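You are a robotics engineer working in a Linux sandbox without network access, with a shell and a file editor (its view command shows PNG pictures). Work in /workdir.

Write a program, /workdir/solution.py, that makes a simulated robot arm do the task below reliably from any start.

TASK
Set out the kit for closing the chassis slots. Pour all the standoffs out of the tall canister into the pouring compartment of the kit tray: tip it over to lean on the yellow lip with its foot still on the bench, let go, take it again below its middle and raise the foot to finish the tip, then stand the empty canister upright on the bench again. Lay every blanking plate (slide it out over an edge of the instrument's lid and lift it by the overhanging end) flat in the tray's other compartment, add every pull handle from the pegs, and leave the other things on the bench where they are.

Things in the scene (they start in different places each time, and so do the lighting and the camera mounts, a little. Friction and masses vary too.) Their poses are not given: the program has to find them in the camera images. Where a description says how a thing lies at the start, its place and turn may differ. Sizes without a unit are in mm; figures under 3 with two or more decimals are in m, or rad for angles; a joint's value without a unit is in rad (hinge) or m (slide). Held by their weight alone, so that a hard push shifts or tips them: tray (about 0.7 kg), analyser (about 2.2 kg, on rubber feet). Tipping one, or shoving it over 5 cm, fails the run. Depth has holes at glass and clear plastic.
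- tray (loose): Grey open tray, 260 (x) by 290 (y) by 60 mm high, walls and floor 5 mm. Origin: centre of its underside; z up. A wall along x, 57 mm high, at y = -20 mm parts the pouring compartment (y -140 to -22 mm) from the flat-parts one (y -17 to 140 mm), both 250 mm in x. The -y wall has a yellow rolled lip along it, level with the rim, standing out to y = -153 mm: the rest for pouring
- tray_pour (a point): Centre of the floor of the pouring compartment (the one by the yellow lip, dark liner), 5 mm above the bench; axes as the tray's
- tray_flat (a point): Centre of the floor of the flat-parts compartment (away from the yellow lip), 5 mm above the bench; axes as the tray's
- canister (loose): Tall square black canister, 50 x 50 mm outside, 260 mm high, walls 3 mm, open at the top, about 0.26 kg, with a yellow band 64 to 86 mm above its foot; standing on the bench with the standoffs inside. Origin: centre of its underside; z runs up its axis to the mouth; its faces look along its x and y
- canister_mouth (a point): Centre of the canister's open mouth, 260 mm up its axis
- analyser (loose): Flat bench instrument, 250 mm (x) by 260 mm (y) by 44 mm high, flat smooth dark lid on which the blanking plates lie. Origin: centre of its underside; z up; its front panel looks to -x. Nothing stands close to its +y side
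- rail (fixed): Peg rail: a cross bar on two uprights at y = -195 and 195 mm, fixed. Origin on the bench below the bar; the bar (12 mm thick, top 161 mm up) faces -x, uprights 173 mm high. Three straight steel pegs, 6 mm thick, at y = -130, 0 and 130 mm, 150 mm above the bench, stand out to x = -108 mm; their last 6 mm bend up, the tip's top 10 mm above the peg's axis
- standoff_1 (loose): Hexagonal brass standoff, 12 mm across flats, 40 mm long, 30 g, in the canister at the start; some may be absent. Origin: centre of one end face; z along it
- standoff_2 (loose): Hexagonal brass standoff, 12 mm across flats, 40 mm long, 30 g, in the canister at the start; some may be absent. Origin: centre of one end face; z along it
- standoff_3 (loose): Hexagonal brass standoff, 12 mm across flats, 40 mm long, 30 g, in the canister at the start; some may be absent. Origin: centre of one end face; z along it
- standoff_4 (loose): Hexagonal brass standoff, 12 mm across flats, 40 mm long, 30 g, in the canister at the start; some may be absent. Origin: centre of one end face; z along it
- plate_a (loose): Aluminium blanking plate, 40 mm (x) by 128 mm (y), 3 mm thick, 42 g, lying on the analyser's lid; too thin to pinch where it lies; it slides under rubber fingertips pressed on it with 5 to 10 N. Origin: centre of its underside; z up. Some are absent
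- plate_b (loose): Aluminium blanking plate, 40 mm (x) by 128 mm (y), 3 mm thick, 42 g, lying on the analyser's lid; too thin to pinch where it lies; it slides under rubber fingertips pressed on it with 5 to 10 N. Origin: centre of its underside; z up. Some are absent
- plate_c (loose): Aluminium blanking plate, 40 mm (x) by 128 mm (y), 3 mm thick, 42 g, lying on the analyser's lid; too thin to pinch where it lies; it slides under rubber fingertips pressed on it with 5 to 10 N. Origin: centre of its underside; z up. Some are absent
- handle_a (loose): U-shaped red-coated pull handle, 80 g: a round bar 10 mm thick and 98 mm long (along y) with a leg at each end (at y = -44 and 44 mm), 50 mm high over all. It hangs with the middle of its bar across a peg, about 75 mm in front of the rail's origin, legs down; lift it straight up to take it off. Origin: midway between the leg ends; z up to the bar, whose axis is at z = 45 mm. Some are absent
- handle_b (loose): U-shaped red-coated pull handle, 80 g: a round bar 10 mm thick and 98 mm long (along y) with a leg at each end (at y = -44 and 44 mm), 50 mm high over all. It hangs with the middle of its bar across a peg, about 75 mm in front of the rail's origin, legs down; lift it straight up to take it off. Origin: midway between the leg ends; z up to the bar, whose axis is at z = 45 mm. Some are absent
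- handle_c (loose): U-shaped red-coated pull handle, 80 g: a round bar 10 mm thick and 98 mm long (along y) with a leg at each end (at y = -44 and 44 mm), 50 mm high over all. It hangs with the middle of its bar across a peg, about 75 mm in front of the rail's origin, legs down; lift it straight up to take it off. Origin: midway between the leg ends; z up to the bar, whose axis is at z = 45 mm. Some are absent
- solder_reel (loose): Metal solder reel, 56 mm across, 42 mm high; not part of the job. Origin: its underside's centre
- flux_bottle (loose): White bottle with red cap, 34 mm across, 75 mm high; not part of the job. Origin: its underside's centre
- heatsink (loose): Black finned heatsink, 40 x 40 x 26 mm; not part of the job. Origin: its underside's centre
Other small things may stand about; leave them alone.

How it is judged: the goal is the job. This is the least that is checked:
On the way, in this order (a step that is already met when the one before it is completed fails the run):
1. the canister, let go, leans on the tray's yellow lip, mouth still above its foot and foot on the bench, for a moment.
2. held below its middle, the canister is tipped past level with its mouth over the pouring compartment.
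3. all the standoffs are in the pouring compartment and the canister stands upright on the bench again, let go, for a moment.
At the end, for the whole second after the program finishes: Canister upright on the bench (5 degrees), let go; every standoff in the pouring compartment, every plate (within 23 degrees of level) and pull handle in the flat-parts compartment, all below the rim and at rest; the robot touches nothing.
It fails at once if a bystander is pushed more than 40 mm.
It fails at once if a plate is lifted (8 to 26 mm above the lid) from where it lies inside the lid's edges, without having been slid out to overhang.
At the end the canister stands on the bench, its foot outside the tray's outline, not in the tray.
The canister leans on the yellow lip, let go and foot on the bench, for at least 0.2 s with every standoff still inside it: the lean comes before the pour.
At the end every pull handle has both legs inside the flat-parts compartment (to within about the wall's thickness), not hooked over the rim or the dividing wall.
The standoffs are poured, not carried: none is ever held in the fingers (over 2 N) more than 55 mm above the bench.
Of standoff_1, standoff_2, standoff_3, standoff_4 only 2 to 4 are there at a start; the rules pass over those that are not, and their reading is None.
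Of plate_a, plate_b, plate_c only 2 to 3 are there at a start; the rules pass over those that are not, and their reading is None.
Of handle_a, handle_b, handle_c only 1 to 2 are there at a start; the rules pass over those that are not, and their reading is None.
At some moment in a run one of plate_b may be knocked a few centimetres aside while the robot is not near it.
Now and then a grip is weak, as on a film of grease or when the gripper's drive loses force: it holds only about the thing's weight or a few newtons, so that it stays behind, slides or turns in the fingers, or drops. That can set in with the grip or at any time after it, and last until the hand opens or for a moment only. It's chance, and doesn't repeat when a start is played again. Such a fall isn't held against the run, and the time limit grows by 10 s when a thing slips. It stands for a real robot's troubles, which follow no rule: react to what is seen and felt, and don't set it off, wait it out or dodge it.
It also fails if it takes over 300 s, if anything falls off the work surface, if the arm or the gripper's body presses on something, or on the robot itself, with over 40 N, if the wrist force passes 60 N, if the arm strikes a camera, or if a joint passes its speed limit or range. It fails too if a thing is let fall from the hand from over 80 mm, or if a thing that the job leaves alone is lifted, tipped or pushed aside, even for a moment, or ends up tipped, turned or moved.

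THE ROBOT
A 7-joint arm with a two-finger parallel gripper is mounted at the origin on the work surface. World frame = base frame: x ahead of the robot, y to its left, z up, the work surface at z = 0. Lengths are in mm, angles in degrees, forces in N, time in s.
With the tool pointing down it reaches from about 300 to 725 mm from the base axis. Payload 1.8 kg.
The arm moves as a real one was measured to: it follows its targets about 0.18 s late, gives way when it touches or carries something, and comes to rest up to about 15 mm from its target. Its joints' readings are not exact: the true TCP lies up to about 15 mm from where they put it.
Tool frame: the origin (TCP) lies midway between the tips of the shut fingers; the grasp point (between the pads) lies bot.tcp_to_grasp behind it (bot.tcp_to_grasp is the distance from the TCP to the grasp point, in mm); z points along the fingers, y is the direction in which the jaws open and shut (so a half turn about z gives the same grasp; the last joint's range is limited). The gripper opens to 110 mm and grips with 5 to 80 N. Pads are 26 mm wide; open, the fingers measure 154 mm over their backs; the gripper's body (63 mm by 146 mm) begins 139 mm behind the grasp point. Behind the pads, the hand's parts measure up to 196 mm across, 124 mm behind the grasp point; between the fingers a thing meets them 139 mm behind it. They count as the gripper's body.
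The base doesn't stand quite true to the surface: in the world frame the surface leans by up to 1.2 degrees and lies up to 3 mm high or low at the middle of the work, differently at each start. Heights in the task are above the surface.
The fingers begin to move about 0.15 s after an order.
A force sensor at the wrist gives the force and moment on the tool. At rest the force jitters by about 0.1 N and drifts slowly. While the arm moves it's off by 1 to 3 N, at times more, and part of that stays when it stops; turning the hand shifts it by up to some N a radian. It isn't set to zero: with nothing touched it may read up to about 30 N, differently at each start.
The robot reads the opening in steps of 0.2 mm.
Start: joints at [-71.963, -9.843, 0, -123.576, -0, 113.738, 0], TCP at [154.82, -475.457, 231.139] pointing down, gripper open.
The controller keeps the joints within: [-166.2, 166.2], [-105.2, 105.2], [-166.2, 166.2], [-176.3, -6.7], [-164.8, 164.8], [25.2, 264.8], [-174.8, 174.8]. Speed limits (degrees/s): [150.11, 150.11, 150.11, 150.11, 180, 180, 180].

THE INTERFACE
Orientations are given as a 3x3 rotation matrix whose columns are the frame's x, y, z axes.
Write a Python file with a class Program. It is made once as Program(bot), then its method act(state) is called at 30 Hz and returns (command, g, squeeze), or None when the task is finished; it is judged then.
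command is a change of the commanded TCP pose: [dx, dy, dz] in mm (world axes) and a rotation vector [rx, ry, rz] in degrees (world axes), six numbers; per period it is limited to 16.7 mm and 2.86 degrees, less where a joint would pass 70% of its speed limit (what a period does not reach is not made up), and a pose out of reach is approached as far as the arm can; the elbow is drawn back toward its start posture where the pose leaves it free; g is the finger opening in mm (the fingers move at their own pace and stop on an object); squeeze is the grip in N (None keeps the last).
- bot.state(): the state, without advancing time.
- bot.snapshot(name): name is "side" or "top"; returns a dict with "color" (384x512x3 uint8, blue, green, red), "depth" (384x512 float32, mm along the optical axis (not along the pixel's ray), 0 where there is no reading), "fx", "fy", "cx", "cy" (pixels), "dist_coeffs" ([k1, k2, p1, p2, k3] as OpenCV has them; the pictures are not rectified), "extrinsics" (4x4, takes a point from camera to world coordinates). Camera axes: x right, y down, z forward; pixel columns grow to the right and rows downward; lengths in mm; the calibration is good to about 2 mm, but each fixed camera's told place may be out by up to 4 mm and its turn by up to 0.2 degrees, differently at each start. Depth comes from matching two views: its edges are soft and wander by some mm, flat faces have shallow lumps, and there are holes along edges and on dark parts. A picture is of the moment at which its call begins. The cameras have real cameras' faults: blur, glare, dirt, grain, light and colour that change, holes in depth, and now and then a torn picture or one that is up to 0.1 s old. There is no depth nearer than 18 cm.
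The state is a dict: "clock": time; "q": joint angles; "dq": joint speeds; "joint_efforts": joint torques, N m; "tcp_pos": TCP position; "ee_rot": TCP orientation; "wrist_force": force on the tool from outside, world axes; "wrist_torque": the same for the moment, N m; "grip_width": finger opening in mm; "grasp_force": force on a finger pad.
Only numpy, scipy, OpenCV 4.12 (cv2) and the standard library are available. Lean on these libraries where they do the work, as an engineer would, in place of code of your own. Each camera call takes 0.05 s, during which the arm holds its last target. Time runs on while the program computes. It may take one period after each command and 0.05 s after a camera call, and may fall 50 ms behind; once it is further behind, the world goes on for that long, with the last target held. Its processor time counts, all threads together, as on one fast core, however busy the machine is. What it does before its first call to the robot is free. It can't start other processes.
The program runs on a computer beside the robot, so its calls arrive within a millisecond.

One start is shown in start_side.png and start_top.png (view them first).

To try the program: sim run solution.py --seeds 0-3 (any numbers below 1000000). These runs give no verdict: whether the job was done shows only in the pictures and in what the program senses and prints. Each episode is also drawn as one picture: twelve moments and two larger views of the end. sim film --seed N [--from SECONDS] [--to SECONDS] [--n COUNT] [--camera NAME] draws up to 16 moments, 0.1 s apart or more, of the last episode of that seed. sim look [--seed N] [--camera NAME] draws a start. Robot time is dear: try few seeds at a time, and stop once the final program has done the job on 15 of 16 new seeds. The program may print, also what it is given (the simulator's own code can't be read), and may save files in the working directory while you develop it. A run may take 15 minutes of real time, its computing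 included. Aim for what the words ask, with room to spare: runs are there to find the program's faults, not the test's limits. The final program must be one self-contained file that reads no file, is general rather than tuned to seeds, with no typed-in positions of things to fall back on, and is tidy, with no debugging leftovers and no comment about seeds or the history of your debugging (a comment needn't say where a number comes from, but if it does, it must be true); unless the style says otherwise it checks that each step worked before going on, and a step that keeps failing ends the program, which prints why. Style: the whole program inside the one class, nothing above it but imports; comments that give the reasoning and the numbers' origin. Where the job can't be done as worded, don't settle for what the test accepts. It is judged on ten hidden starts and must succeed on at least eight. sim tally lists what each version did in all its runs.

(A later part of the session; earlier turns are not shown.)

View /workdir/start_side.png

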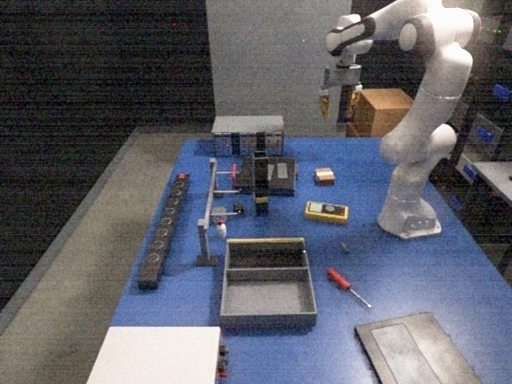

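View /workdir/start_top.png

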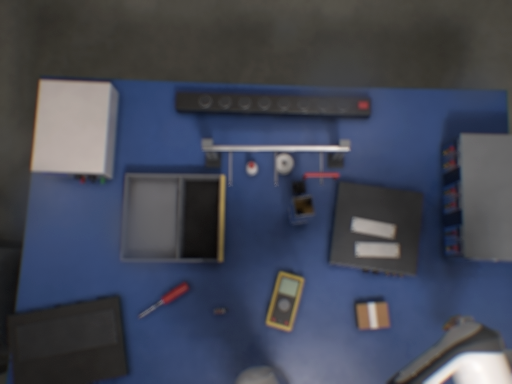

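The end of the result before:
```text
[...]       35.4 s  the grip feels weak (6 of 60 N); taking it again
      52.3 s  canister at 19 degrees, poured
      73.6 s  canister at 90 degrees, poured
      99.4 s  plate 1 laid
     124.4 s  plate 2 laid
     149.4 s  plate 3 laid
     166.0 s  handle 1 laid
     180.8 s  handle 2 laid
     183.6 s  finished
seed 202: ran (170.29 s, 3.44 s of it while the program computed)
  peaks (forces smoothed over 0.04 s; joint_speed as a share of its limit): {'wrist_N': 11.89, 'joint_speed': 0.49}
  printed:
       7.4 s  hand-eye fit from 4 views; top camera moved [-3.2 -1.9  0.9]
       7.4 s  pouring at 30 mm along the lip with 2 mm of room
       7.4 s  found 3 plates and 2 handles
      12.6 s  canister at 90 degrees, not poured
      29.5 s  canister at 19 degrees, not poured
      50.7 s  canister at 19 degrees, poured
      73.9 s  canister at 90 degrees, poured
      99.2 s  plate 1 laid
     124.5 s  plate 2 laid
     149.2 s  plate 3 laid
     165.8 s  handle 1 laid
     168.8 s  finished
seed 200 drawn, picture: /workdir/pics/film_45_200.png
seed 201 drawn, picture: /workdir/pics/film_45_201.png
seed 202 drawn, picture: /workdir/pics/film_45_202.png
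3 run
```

```bash
cd /workdir; wc -l solution.py src/*; grep "    def " solution.py | sort | uniq -d; sim tally | tail -30; ls pics | tail
```

View /workdir/pics/film_45_202.png

```bash
cd /workdir; sed -n 1,420p solution.py
```

```text
  1198 solution.py
    98 src/a_head.py
   343 src/b_vision.py
   360 src/c_motion.py
   397 src/d_task.py
  2396 total
versions 1-4: 19 runs
version 5, dev.py: 2 runs, on seeds 0-1; peak wrist force 6 N, highest fall 1 mm, largest shift of a thing to be left alone 0 mm
version 6, dev.py: 2 runs, on seeds 0-1; peak wrist force 12 N, highest fall 27 mm, largest shift of a thing to be left alone 0 mm
version 7, dev.py: 2 runs, on seeds 0-1; peak wrist force 18 N, highest fall 26 mm, largest shift of a thing to be left alone 0 mm
version 8, dev.py: 4 runs, on seeds 4-7; peak wrist force 29 N, highest fall 49 mm, largest shift of a thing to be left alone 2 mm
version 9, devB.py: 1 runs, on seeds 6; peak wrist force 7 N, highest fall 0 mm, largest shift of a thing to be left alone 0 mm
version 10, devA.py: 1 runs, on seeds 9; peak wrist force 7 N, highest fall 0 mm, largest shift of a thing to be left alone 0 mm
version 11, devB.py: 1 runs, on seeds 6; peak wrist force 23 N, highest fall 16 mm, largest shift of a thing to be left alone 0 mm
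version 12, devA.py: 1 runs, on seeds 9; peak wrist force 11 N, highest fall 155 mm, largest shift of a thing to be left alone 0 mm
version 13, dev.py: 4 runs, on seeds 4,11,26,29; peak wrist force 15 N, highest fall 40 mm, largest shift of a thing to be left alone 4 mm
version 14, dev.py: 4 runs, on seeds 100-103; peak wrist force 15 N, highest fall 31 mm, largest shift of a thing to be left alone 0 mm
version 15, devA.py: 1 runs, on seeds 5; peak wrist force 14 N, highest fall 24 mm, largest shift of a thing to be left alone 0 mm
version 16, solution.py as it stands: 3 runs, on seeds 200-202; peak wrist force 14 N, highest fall 37 mm, largest shift of a thing to be left alone 0 mm
look_5.png
look_6.png
look_7.png
look_8.png
look_9.png
part_0_1.png
part_1_6.png
part_2_6.png
part_3_11.png
part_4_100.png
```

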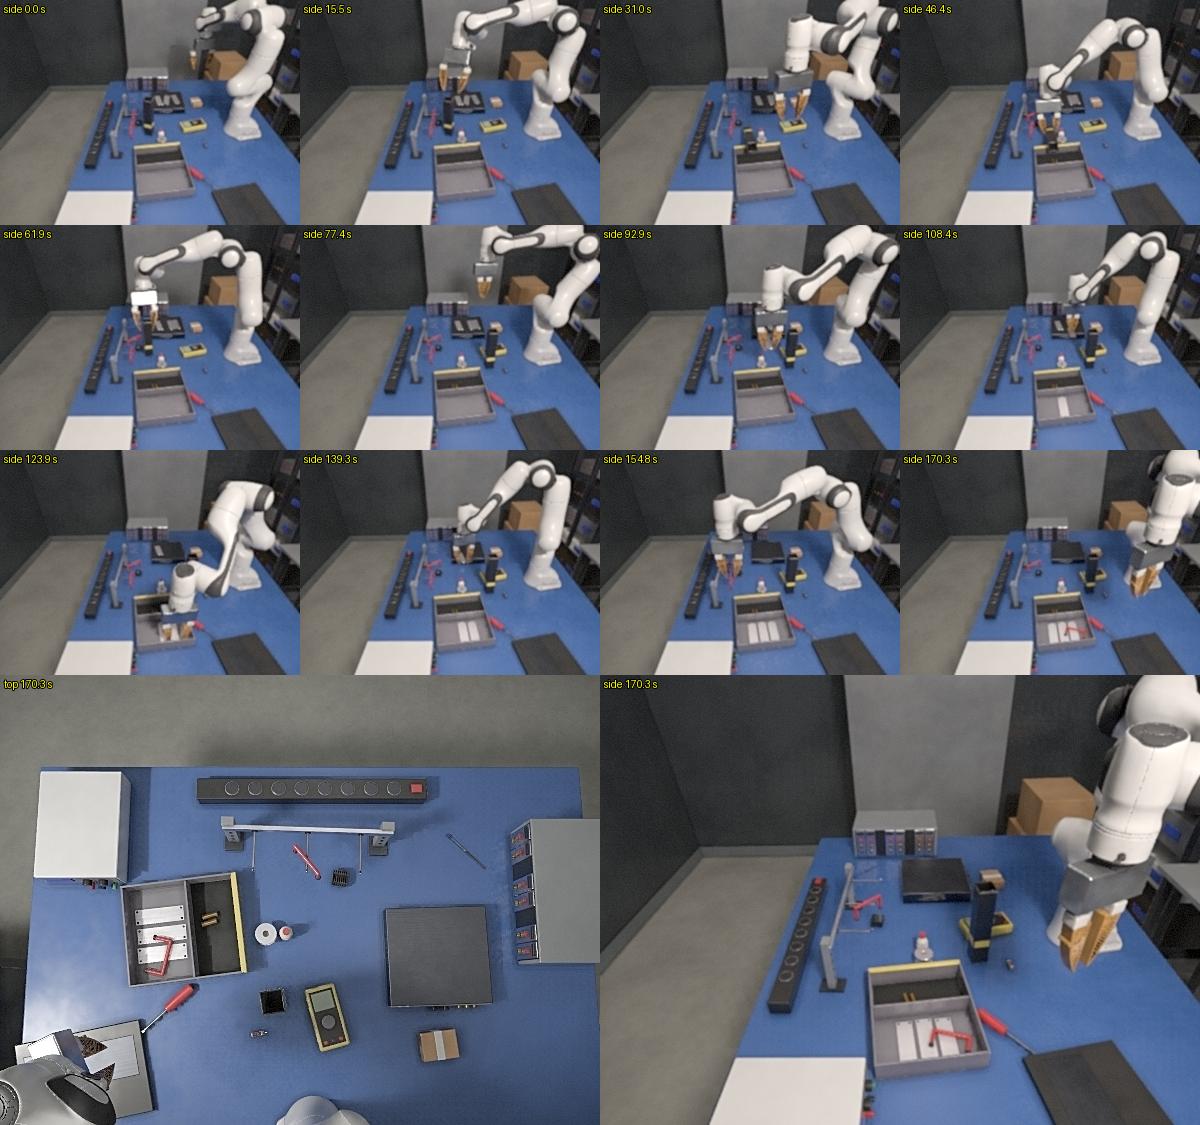

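```text
from collections import deque
from itertools import product
from types import SimpleNamespace

import cv2
import numpy as np
from scipy.optimize import least_squares
from scipy.spatial import cKDTree
from scipy.spatial.transform import Rotation


class Program:
    """Pours the standoffs, then lays the blanking plates and the pull handles in the kit tray.

    The job is one generator that yields a command each period. Each part of it is a loop of
    "look, then do the next thing that the picture calls for", so a slip or a knock is put right
    by the next turn of the loop. A step that goes wrong raises RuntimeError; a part that keeps
    going wrong ends the program. Units are mm, degrees, N and s. Sizes of things are those of the
    task's description unless a comment says otherwise.
    """

    RATE = 30
    UP = np.array([0.0, 0.0, 1.0])
    WORK = np.array([500.0, 0.0, 0.0])  # middle of the arm's reach (300 to 725): searches centre here
    CELL = 2.0                          # plan views; a pixel of the top camera covers about 3 mm
    TRIES = 5                           # failed steps allowed in each part of the job

    # The arm's modified Denavit-Hartenberg table (a, d, alpha), a Franka's; with the tool length it
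    # reproduces the TCP that the robot reports.
    LINKS = [(0, 333, 0), (0, 0, -90), (0, 316, 90), (82.5, 0, 90), (-82.5, 384, -90), (0, 0, 90), (88, 0, 90)]
    TOOL_LENGTH = 348.3
    # True joint angles less the readings, fitted to about 150 pictures of the fingers (2 mm rms).
    # They are refined at each start, together with the cameras' places.
    JOINT_OFFSETS = np.array([-0.89, 0.19, 1.19, -0.19, 1.64, -0.55, 0.0])
    # A finger's outline as (distance behind the TCP, thickness), fitted to the same pictures.
    FINGER = np.array([(4, 0), (24, 12), (49, 24), (74, 33), (99, 38), (115, 38)], float)

    LID_TOP = 44
    BAR_HEIGHT = 158     # a hanging handle's bar: peg axis 150, peg radius 3, bar radius 5
    TRAVEL_HEIGHT = 300  # the fingertips clear the standing canister (260)
    CARRY_HEIGHT = 195   # a plate that has swung down (112 long) still clears the flux bottle (75)
    FLAT_Y = 61.5        # middle of the flat-parts compartment (y -17 to 140) in the tray's axes
    LIP_Y = -153         # the lip's outer edge in the tray's axes

    def __init__(self, bot):
        self.bot = bot
        self.rays = {}
        self.camera_shift = {"top": np.zeros(3), "side": np.zeros(3)}
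        self.joint_offsets = self.JOINT_OFFSETS
        self.level, self.bench_z, self.height_error = np.eye(3), 0.0, 0.0
        self.lifts = deque(maxlen=8)  # the last quarter second of upward wrist force
        self.sense(bot.state())
        self.tare = self.state["wrist_force"]
        self.sent_pos, self.sent_rot = self.state["tcp_pos"], self.state["ee_rot"]
        self.trim, self.turn_trim = np.zeros(3), np.zeros(3)
        self.pressing = False
        self.opening, self.squeeze = 110.0, 20.0
        self.held_width = None
        self.poured, self.pours = False, 0
        self.plate_contrast, self.plate_count = 0.0, 0
        self.plates_laid, self.handles_laid = 0, 0
        self.aim_at_hand()
        self.steps = self.job()

    def act(self, state):
        self.sense(state)
        return next(self.steps, None)

    def say(self, text):
        print(f"{self.state['clock']:6.1f} s  {text}")

    def job(self):
        try:
            yield from self.survey()
            # The canister goes first because it may stand in the hand's way to the pegs and the lid.
            yield from self.repeat("canister", self.canister_step)
            yield from self.repeat("plates", self.plate_step)
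            yield from self.repeat("handles", self.handle_step)
            self.say("finished")
        except RuntimeError as why:
            self.say(f"giving up: {why}")

    def repeat(self, name, step):
        """Run a step until it reports that its part of the job is done."""
        failures = 0
        # No part needs more than four steps when all goes well; twelve means going in circles.
        for _ in range(12):
            try:
                if (yield from step()):
                    return
            except RuntimeError as why:
                failures += 1
                if failures == self.TRIES:
                    raise RuntimeError(f"{name}: {why}") from why
                self.say(f"{name}: {why}; trying again")
                yield from self.back_off()
        raise RuntimeError(f"{name}: the steps make no progress")

    # ------------------------------------------------------------------ pictures
    # Everything is planned in the bench frame: the world frame, turned and raised by the little
    # that makes the bench the plane z = 0.

    def capture(self, name, frames=3):
        """One view. The median of three frames drops a torn one and most of the grain."""
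        shots = [self.bot.snapshot(name) for _ in range(frames)]
        s = shots[0]
        depths = np.array([x["depth"] for x in shots])
        count = (depths > 0).sum(0)
        depth = np.where(2 * count > frames, depths.sum(0) / np.maximum(count, 1), np.nan)
        matrix = np.array([[s["fx"], 0, s["cx"]], [0, s["fy"], s["cy"]], [0, 0, 1]])
        if name not in self.rays:
            pixels = np.indices(depth.shape, float)[::-1].reshape(2, -1).T.copy()
            flat = cv2.undistortPoints(pixels[:, None], matrix, s["dist_coeffs"])
            self.rays[name] = cv2.convertPointsToHomogeneous(flat).reshape(*depth.shape, 3)
        colour = np.sort([x["color"] for x in shots], axis=0)[frames // 2].astype(np.float32)
        # Glare lays a smooth white veil over the picture: the darkest value nearby measures it.
        darkest = cv2.erode(cv2.blur(colour.min(2), (3, 3)), np.ones((41, 41)))
        veil = np.minimum(cv2.GaussianBlur(darkest, (0, 0), 16), 235)[..., None]
        colour = np.maximum(255 * (colour - veil) / (255 - veil) + 15, 0)
        return SimpleNamespace(name=name, matrix=matrix, dist=s["dist_coeffs"], told=s["extrinsics"],
                               colour=colour, depth=depth)

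    def camera(self, view):
        """Rotation and place of a camera in the bench frame, corrected by the hand-eye fit."""
        place = view.told[:3, 3] + self.camera_shift[view.name]
        return self.level @ view.told[:3, :3], self.level @ place - self.UP * self.bench_z

    def cloud(self, view):
        """The point that each pixel sees, NaN in the holes."""
        rot, place = self.camera(view)
        return (self.rays[view.name] * view.depth[..., None]) @ rot.T + place

    def project(self, view, points):
        rot, place = self.camera(view)
        local = (np.reshape(points, (-1, 3)) - place) @ rot
        return cv2.projectPoints(local, np.zeros(3), np.zeros(3), view.matrix, view.dist)[0][:, 0]

    def plan_view(self, view, image, z, centre, half):
        """The image laid out on the level plane at height z, in a square about centre, with
        columns along x and rows along y. Whatever is at that height appears true to size, so its
        place comes from the sharp colour picture and not from the lumpy depth."""
        rot, place = self.camera(view)
        corner = np.array([centre[0] - half, centre[1] - half, z])
        to_ray = rot.T @ np.column_stack([[self.CELL, 0, 0], [0, self.CELL, 0], corner - place])
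        size = (int(2 * half / self.CELL) + 1,) * 2
        maps = cv2.initUndistortRectifyMap(view.matrix, view.dist, np.linalg.inv(to_ray), np.eye(3),
                                           size, cv2.CV_32FC1)
        return cv2.remap(image.astype(np.float32), *maps, cv2.INTER_LINEAR), corner

    @staticmethod
    def tint(view, name):
        """How strongly each pixel has a colour, 0 to 1. Ratios, so that the light's level drops
        out; the 40 in the divisor keeps the grain of dark pixels from counting."""
        b, g, r = cv2.split(view.colour)
        excess = {"yellow": np.minimum(r, g) - b,
                  "orange": np.minimum(r - b, 3.5 * (r - g)),
                  "red": r - np.maximum(g, b) - np.abs(g - b) / 2}[name]
        return np.clip(5 * excess / (b + g + r + 40), 0, 1)

    def match(self, plan, parts, yaws, rim, allowed=None):
        """Best place for a shape in a plan view. The shape is a union of rectangles (x, y, length
        in x, length in y); its score is the mean inside less the mean in a rim round it."""
        image, corner = plan
        reach = int((max(np.hypot(abs(x) + a / 2, abs(y) + b / 2) for x, y, a, b in parts) + rim)
                    / self.CELL) + 2
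        gy, gx = np.mgrid[-reach:reach + 1, -reach:reach + 1] * self.CELL

        def best_at(yaw):
            c, s = np.cos(np.radians(yaw)), np.sin(np.radians(yaw))
            u, v = c * gx + s * gy, c * gy - s * gx
            outside = np.min([np.maximum(abs(u - x) - a / 2, abs(v - y) - b / 2)
                              for x, y, a, b in parts], axis=0)
            inner = np.clip(0.5 - outside / self.CELL, 0, 1)
            ring = np.clip(0.5 - (outside - rim) / self.CELL, 0, 1) - inner
            scores = cv2.filter2D(image, -1, (inner / inner.sum() - ring / ring.sum()).astype(np.float32))
            _, score, _, cell = cv2.minMaxLoc(scores, None if allowed is None else allowed.astype(np.uint8))
            return score, yaw, cell

        coarse = max(map(best_at, yaws))[1]
        score, yaw, cell = max(map(best_at, coarse + np.linspace(-0.6, 0.6, 7) * (yaws[1] - yaws[0])))
        return SimpleNamespace(pos=corner + self.CELL * np.array([*cell, 0]), yaw=yaw,
                               rot=self.turn(yaw), score=score)

    def cells(self, plan):
        """The bench-frame point of every cell of a plan view."""
        image, corner = plan
        rows, columns = np.indices(image.shape[:2])
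        return corner + self.CELL * np.dstack([columns, rows, 0 * rows])

    @staticmethod
    def local(thing, points):
        return (points - thing.pos) @ thing.rot

    @staticmethod
    def on(thing, x, y, z):
        """The point at (x, y) in a thing's own axes, z above the bench."""
        return np.append((thing.pos + thing.rot @ [x, y, 0])[:2], z)

    def within(self, thing, points, half_x, half_y):
        return (np.abs(self.local(thing, points)[..., :2]) < [half_x, half_y]).all(-1)

    # ------------------------------------------------------------------ finding things

    def level_bench(self, top):
        """Fit the bench's plane to the depth, closing in on it so that things on it drop out."""
        self.level, self.bench_z = np.eye(3), 0.0
        points = self.cloud(top)[::3, ::3].reshape(-1, 3)
        points = points[(np.abs(points - self.WORK)[:, :2] < [330, 520]).all(1)]
        terms = np.column_stack([points[:, :2], np.ones(len(points))])
        plane = np.zeros(3)
        for band in (25, 15, 10, 7, 7):
            near = np.abs(points[:, 2] - terms @ plane) < band
            plane = np.linalg.lstsq(terms[near], points[near, 2], rcond=None)[0]
        self.level = Rotation.from_rotvec([-plane[1], plane[0], 0]).as_matrix()
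        self.bench_z = plane[2]

    def find_tray(self, top, centre, reach):
        """The tray, within reach of centre. Its walls in the depth place it to about 4 mm, and the
        yellow lip sharpens that; colour alone could be misled by other yellow things or by glare."""
        raised = np.clip(np.nan_to_num(self.cloud(top)[..., 2]), 0, 45) / 45
        plan = self.plan_view(top, raised, 50, centre, reach + 190)
        walls = self.match(plan, [(-127.5, 0, 10, 290), (127.5, 0, 10, 290), (0, 142.5, 260, 10), (0, -20, 260, 10),
                                  (0, -144, 260, 18)], np.arange(-30, 31, 3), 16,
                           (np.abs(self.cells(plan) - centre)[..., :2] < reach).all(-1))
        if walls.score < 0.2:
            raise RuntimeError("the tray is not to be seen")
        due = self.on(walls, 0, self.LIP_Y + 9, 60)
        plan = self.plan_view(top, self.tint(top, "yellow"), 60, due, 170)
        near = (np.abs((self.cells(plan) - due) @ walls.rot)[..., :2] < [2, 4.5]).all(-1)
        lip = self.match(plan, [(0, 0, 250, 18)], walls.yaw + np.array([-1, 0, 1]), 10, near)
        if lip.score < 0.12:
            lip.pos, lip.yaw, lip.rot = due, walls.yaw, walls.rot
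        return SimpleNamespace(pos=self.on(lip, 0, -self.LIP_Y - 9, 0), yaw=lip.yaw, rot=lip.rot)

    def find_lid(self, top):
        """The analyser: the one plateau 44 mm high and 250 by 260 mm."""
        height = np.nan_to_num(self.cloud(top)[..., 2])
        plateau = np.clip((height - 12) / 24, 0, 1) * (height < 70)
        lid = self.match(self.plan_view(top, plateau, self.LID_TOP, self.WORK, 560),
                         [(0, 0, 250, 260)], np.arange(-36, 37, 6), 14)
        if lid.score < 0.5:
            raise RuntimeError("the analyser is not to be seen")
        return lid

    def find_rail(self, top):
        """The rail: a thin bar higher than all round it. Holes in the depth line its edges."""
        high = np.nan_to_num(np.clip((self.cloud(top)[..., 2] - 70) / 70, 0, 1), nan=0.5)
        rail = self.match(self.plan_view(top, high, 158, self.WORK, 420),
                          [(0, 0, 14, 390), (12, -195, 30, 30), (12, 195, 30, 30)], np.arange(-30, 31, 3), 20)
        if rail.score < 0.3:
            raise RuntimeError("the peg rail is not to be seen")
        return rail

    def find_hanging_handles(self, top):
        """A red bar across each peg that has a handle on it."""
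        handles = []
        red = self.tint(top, "red")
        for peg in (130, 0, -130):
            middle = self.on(self.rail, -70, peg, self.BAR_HEIGHT)
            plan = self.plan_view(top, red, self.BAR_HEIGHT, middle, 110)
            on_peg = (np.abs((self.cells(plan) - middle) @ self.rail.rot)[..., :2] < [42, 22]).all(-1)
            bar = self.match(plan, [(0, 0, 10, 98)], self.rail.yaw + np.arange(-24, 25, 4), 10, on_peg)
            # Red along most of its length, which the flux bottle's cap is not.
            if bar.score > 0.15 and np.median(plan[0][self.within(bar, self.cells(plan), 3, 45)]) > 0.12:
                handles.append(bar)
        return handles

    def find_plates(self, top):
        """The bright rectangles on the lid, each blanked out once it is found. Blue counts as dark,
        so that a brightly lit bench round the lid is not taken for a plate."""
        blue, _, red = cv2.split(top.colour)
        red = np.minimum(red, 255)
        image, corner = self.plan_view(top, red - 0.7 * np.clip(blue - red, 0, 255), self.LID_TOP + 3, self.lid.pos, 230)
        cells = self.cells((image, corner))
        on_lid = self.within(self.lid, cells, 122, 127)
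        arm = self.plan_view(top, self.cloud(top)[..., 2] > 90, self.LID_TOP + 3, self.lid.pos, 230)[0] > 0
        arm = cv2.dilate(arm.astype(np.uint8), np.ones((13, 13))) > 0
        dark, bright = np.percentile(image[on_lid & ~arm], [30, 97])
        image[arm | ~self.within(self.lid, cells, 140, 230)] = dark
        # With no plate left the spread is only sheen and grain: earlier views keep it from being stretched.
        self.plate_contrast = max(self.plate_contrast, bright - dark)
        image = np.clip((image - dark) / max(bright - dark, 0.6 * self.plate_contrast, 25), 0, 1).astype(np.float32)
        plates = []
        for _ in range(3):
            plate = self.match((image, corner), [(0, 0, 40, 128)], self.lid.yaw + np.arange(-90, 90, 6), 7, on_lid)
            # Overexposure makes a plate look up to 10 mm bigger; a shape of that size centres it.
            near = np.linalg.norm(cells - plate.pos, axis=2) < 12
            fits = {grow: self.match((image, corner), [(0, 0, 40 + grow, 128 + grow)], plate.yaw + np.array([-2, 0, 2]), 7, near)
                    for grow in (0, 5, 10)}
            grow = max(fits, key=lambda g: fits[g].score)
            plate = fits[grow]
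            # In recorded views plates scored 0.47 to 0.85, and patches of glare up to 0.42.
            if plate.score < 0.44:
                break
            plates.append(plate)
            image[self.within(plate, cells, 22 + grow / 2, 66 + grow / 2)] = 0
        # One whose middle is beyond the edge has toppled off; it is dealt with as a dropped one.
        return [plate for plate in plates if self.inset(plate) > 2]

    def find_upright_canister(self, top, side):
        """The standing canister, or None. The top camera's depth misses its thin walls, so a square
        is fitted to the side camera's depth of its faces and averaged with the mouth as it
        shows from above against the blue bench. The two agree to about 5 mm and 8 degrees."""
        points = self.cloud(side).reshape(-1, 3)
        points = points[(np.abs(points - self.WORK)[:, :2] < [270, 280]).all(1)]
        # Only the canister stands between the rail's top (173 mm) and the raised hand.
        tall = points[(points[:, 2] > 195) & (points[:, 2] < 250), :2]
        if len(tall) < 60:
            return None
        guess = tall[np.argmax(cKDTree(tall).query_ball_point(tall, 35, return_length=True))]
        faces = points[(np.linalg.norm(points[:, :2] - guess, axis=1) < 50)
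                       & (points[:, 2] > 90) & (points[:, 2] < 245), :2]
        if len(faces) < 200:
            return None
        sight = guess - self.camera(side)[1][:2]
        inside = np.median(faces, axis=0) + 22 * sight / np.linalg.norm(sight)
        fit = min((least_squares(lambda x: np.abs((faces - x[:2]) @ self.turn(x[2])[:2, :2]).max(1) - 25,
                                 [*inside, yaw], loss="soft_l1", f_scale=2) for yaw in (-33, -11, 11, 33)),
                  key=lambda f: f.cost).x
        blue, _, red = cv2.split(top.colour)
        plan = self.plan_view(top, (red - blue) / (red + blue + 40), 260, fit, 70)
        near = np.linalg.norm(self.cells(plan)[..., :2] - fit[:2], axis=2) < 10
        mouth = self.match(plan, [(0, 0, 50, 50)], fit[2] + np.arange(-12, 13, 4), 6, near)
        yaw = ((mouth.yaw + fit[2]) / 2 + 45) % 90 - 45
        return SimpleNamespace(pos=np.append((mouth.pos[:2] + fit[:2]) / 2, 0), yaw=yaw, rot=self.turn(yaw), slope=90)

    def find_tilted_canister(self, top):
        """The leaning or lying canister, or None. A ridge in the depth that was not there at the start
        gives its line and slope, and the yellow band gives its foot end and place along the line."""
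        cloud = self.cloud(top)
        height = np.nan_to_num(cloud[..., 2])
        new = (height - self.bare_height > 25) & (height < 200)
        ridge = self.match(self.plan_view(top, new, 75, self.WORK, 380), [(0, 0, 52, 250)], np.arange(-90, 90, 7.5), 14)
        if ridge.score < 0.45:
            return None
        points = cloud[new & self.within(ridge, cloud, 38, 105)]
        across, along, _ = self.local(ridge, points).T
        crest = np.abs(across - np.median(across)) < 14
        rise = np.polyfit(along[crest], points[crest, 2], 1)
        face = points[:, 2] > np.polyval(rise, along) - 15
        drift = np.polyfit(along[face], across[face], 1)
        yaw = ridge.yaw - np.degrees(np.arctan(drift[0]))
        bands = []
        for end in (-1, 1):
            due = self.on(ridge, np.polyval(drift, 55 * end), 55 * end, np.polyval(rise, 55 * end))
            plan = self.plan_view(top, self.tint(top, "yellow"), due[2], due, 80)
            near = (np.abs((self.cells(plan) - due) @ ridge.rot)[..., :2] < [12, 28]).all(-1)
            bands.append((self.match(plan, [(0, 0, 50, 21)], yaw + np.array([-2, 2]), 10, near), end))
        band, end = max(bands, key=lambda b: b[0].score)
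        if band.score < 0.1:
            return None
        yaw = (yaw + 90 * (1 + end) + 180) % 360 - 180
        slope = -end * np.degrees(np.arctan(rise[0]))
        edge = band.pos - self.canister_axes(yaw, slope) @ [0, 75, 50]
        x, y, _ = self.local(self.tray, edge)
        lean = self.lean_pose(x, self.LIP_Y - y)[1]
        on_lip = abs(yaw - self.tray.yaw) < 20 and abs(x) < 110 and 13 < lean < 32 and abs(slope - lean) < 8
        if on_lip:
            slope = lean  # the foot's distance from the lip gives it more exactly than the depth
            edge = band.pos - self.canister_axes(yaw, slope) @ [0, 75, 50]
        if slope > -5:
            edge[2] = 0
        return SimpleNamespace(edge=edge, yaw=yaw, slope=slope, on_lip=on_lip)

    def all_poured(self, top, canister):
        """Whether brass lies on the dark liner (one standoff covers 480 mm^2; the yellow lip is
        left out) and none shows down the standing canister, which is black when empty."""
        yellow = self.tint(top, "yellow")
        plan = self.plan_view(top, yellow, 12, self.tray.pos, 200)
        local = self.local(self.tray, self.cells(plan))
        liner = plan[0][(np.abs(local[..., 0]) < 122) & (local[..., 1] > -128) & (local[..., 1] < -24)]
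        area = np.count_nonzero(liner > np.median(liner) + 0.2) * self.CELL ** 2
        inside = self.plan_view(top, yellow, 260, canister.pos, 14)[0].mean() - np.median(liner)
        return area > 150 and inside < 0.3

    def find_droop(self, station):
        """How far the held plate has swung about the jaws (positive: its -y end down). Each angle
        is scored by where the cameras' depth meets the plate, less where they see through it."""
        angles = np.arange(-60, 101, 5)
        across, along = np.mgrid[-10:11:10, -56:57:8].reshape(2, -1)
        flat = np.column_stack([across, along - station, 0 * along])
        points = self.hand_pos + 9 * self.UP + np.vstack([flat @ self.canister_axes(self.tray.yaw, a).T for a in angles])
        scores = np.zeros(len(angles))
        for name in ("top", "side"):
            view = self.capture(name, 1)
            rot, place = self.camera(view)
            u, v = self.project(view, points).round().astype(int).T
            beyond = view.depth[v.clip(0, 383), u.clip(0, 511)] - (points - place) @ rot[:, 2]
            scores += (1.0 * (np.abs(beyond) < 14) - (beyond > 30)).reshape(len(angles), -1).sum(1)
        droop = np.mean(angles[scores >= scores.max() - 2])
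        return droop if abs(droop) > 14 else 0.0

    def find_stray_plate(self, top, missing):
        """A plate that has fallen outside the flat-parts compartment, if one is missing, or one that
        leans on a wall inside it: a rectangle that is brighter than the place was at the start."""
        cloud = self.cloud(top)
        height = np.nan_to_num(cloud[..., 2])
        compartment = SimpleNamespace(pos=self.on(self.tray, 0, self.FLAT_Y, 0), rot=self.tray.rot)
        raised = self.within(compartment, cloud, 103, 57) & (height > 26)
        if np.count_nonzero(raised) > 60:
            evidence = (self.within(compartment, cloud, 150, 110) & (height > self.bare_height + 10)).astype(float)
        elif missing:
            now, then = (cv2.blur(view.colour[..., 2], (3, 3)) for view in (top, self.first_view))
            evidence = np.clip(np.log(now / np.maximum(then, np.median(then)) + 1e-3) / 0.6, 0, 1)
            evidence[self.within(compartment, cloud, 128, 82) | (height > 110)] = 0
        else:
            return None
        plate = self.match(self.plan_view(top, evidence, 20, self.WORK, 520), [(0, 0, 42, 120)], np.arange(-45, 135, 7.5), 10)
        if plate.score < 0.5:
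            return None
        along = self.local(plate, cloud)[..., 1]
        plate.heights = {s: np.median(height[self.within(plate, cloud, 12, 64) & (np.abs(along - s) < 12)]) for s in (0, 30, -30)}
        return plate

    def find_stray_handle(self, top):
        """A handle that has fallen outside the flat-parts compartment or over its wall: red that
        was not there at the start and is not seen through the compartment's opening."""
        then = self.tint(self.first_view, "red")
        for bar in self.hung_at_start:
            box = self.project(top, [self.on(bar, x, y, z) for x in (-9, 9) for y in (-54, 54) for z in (113, 163)])
```

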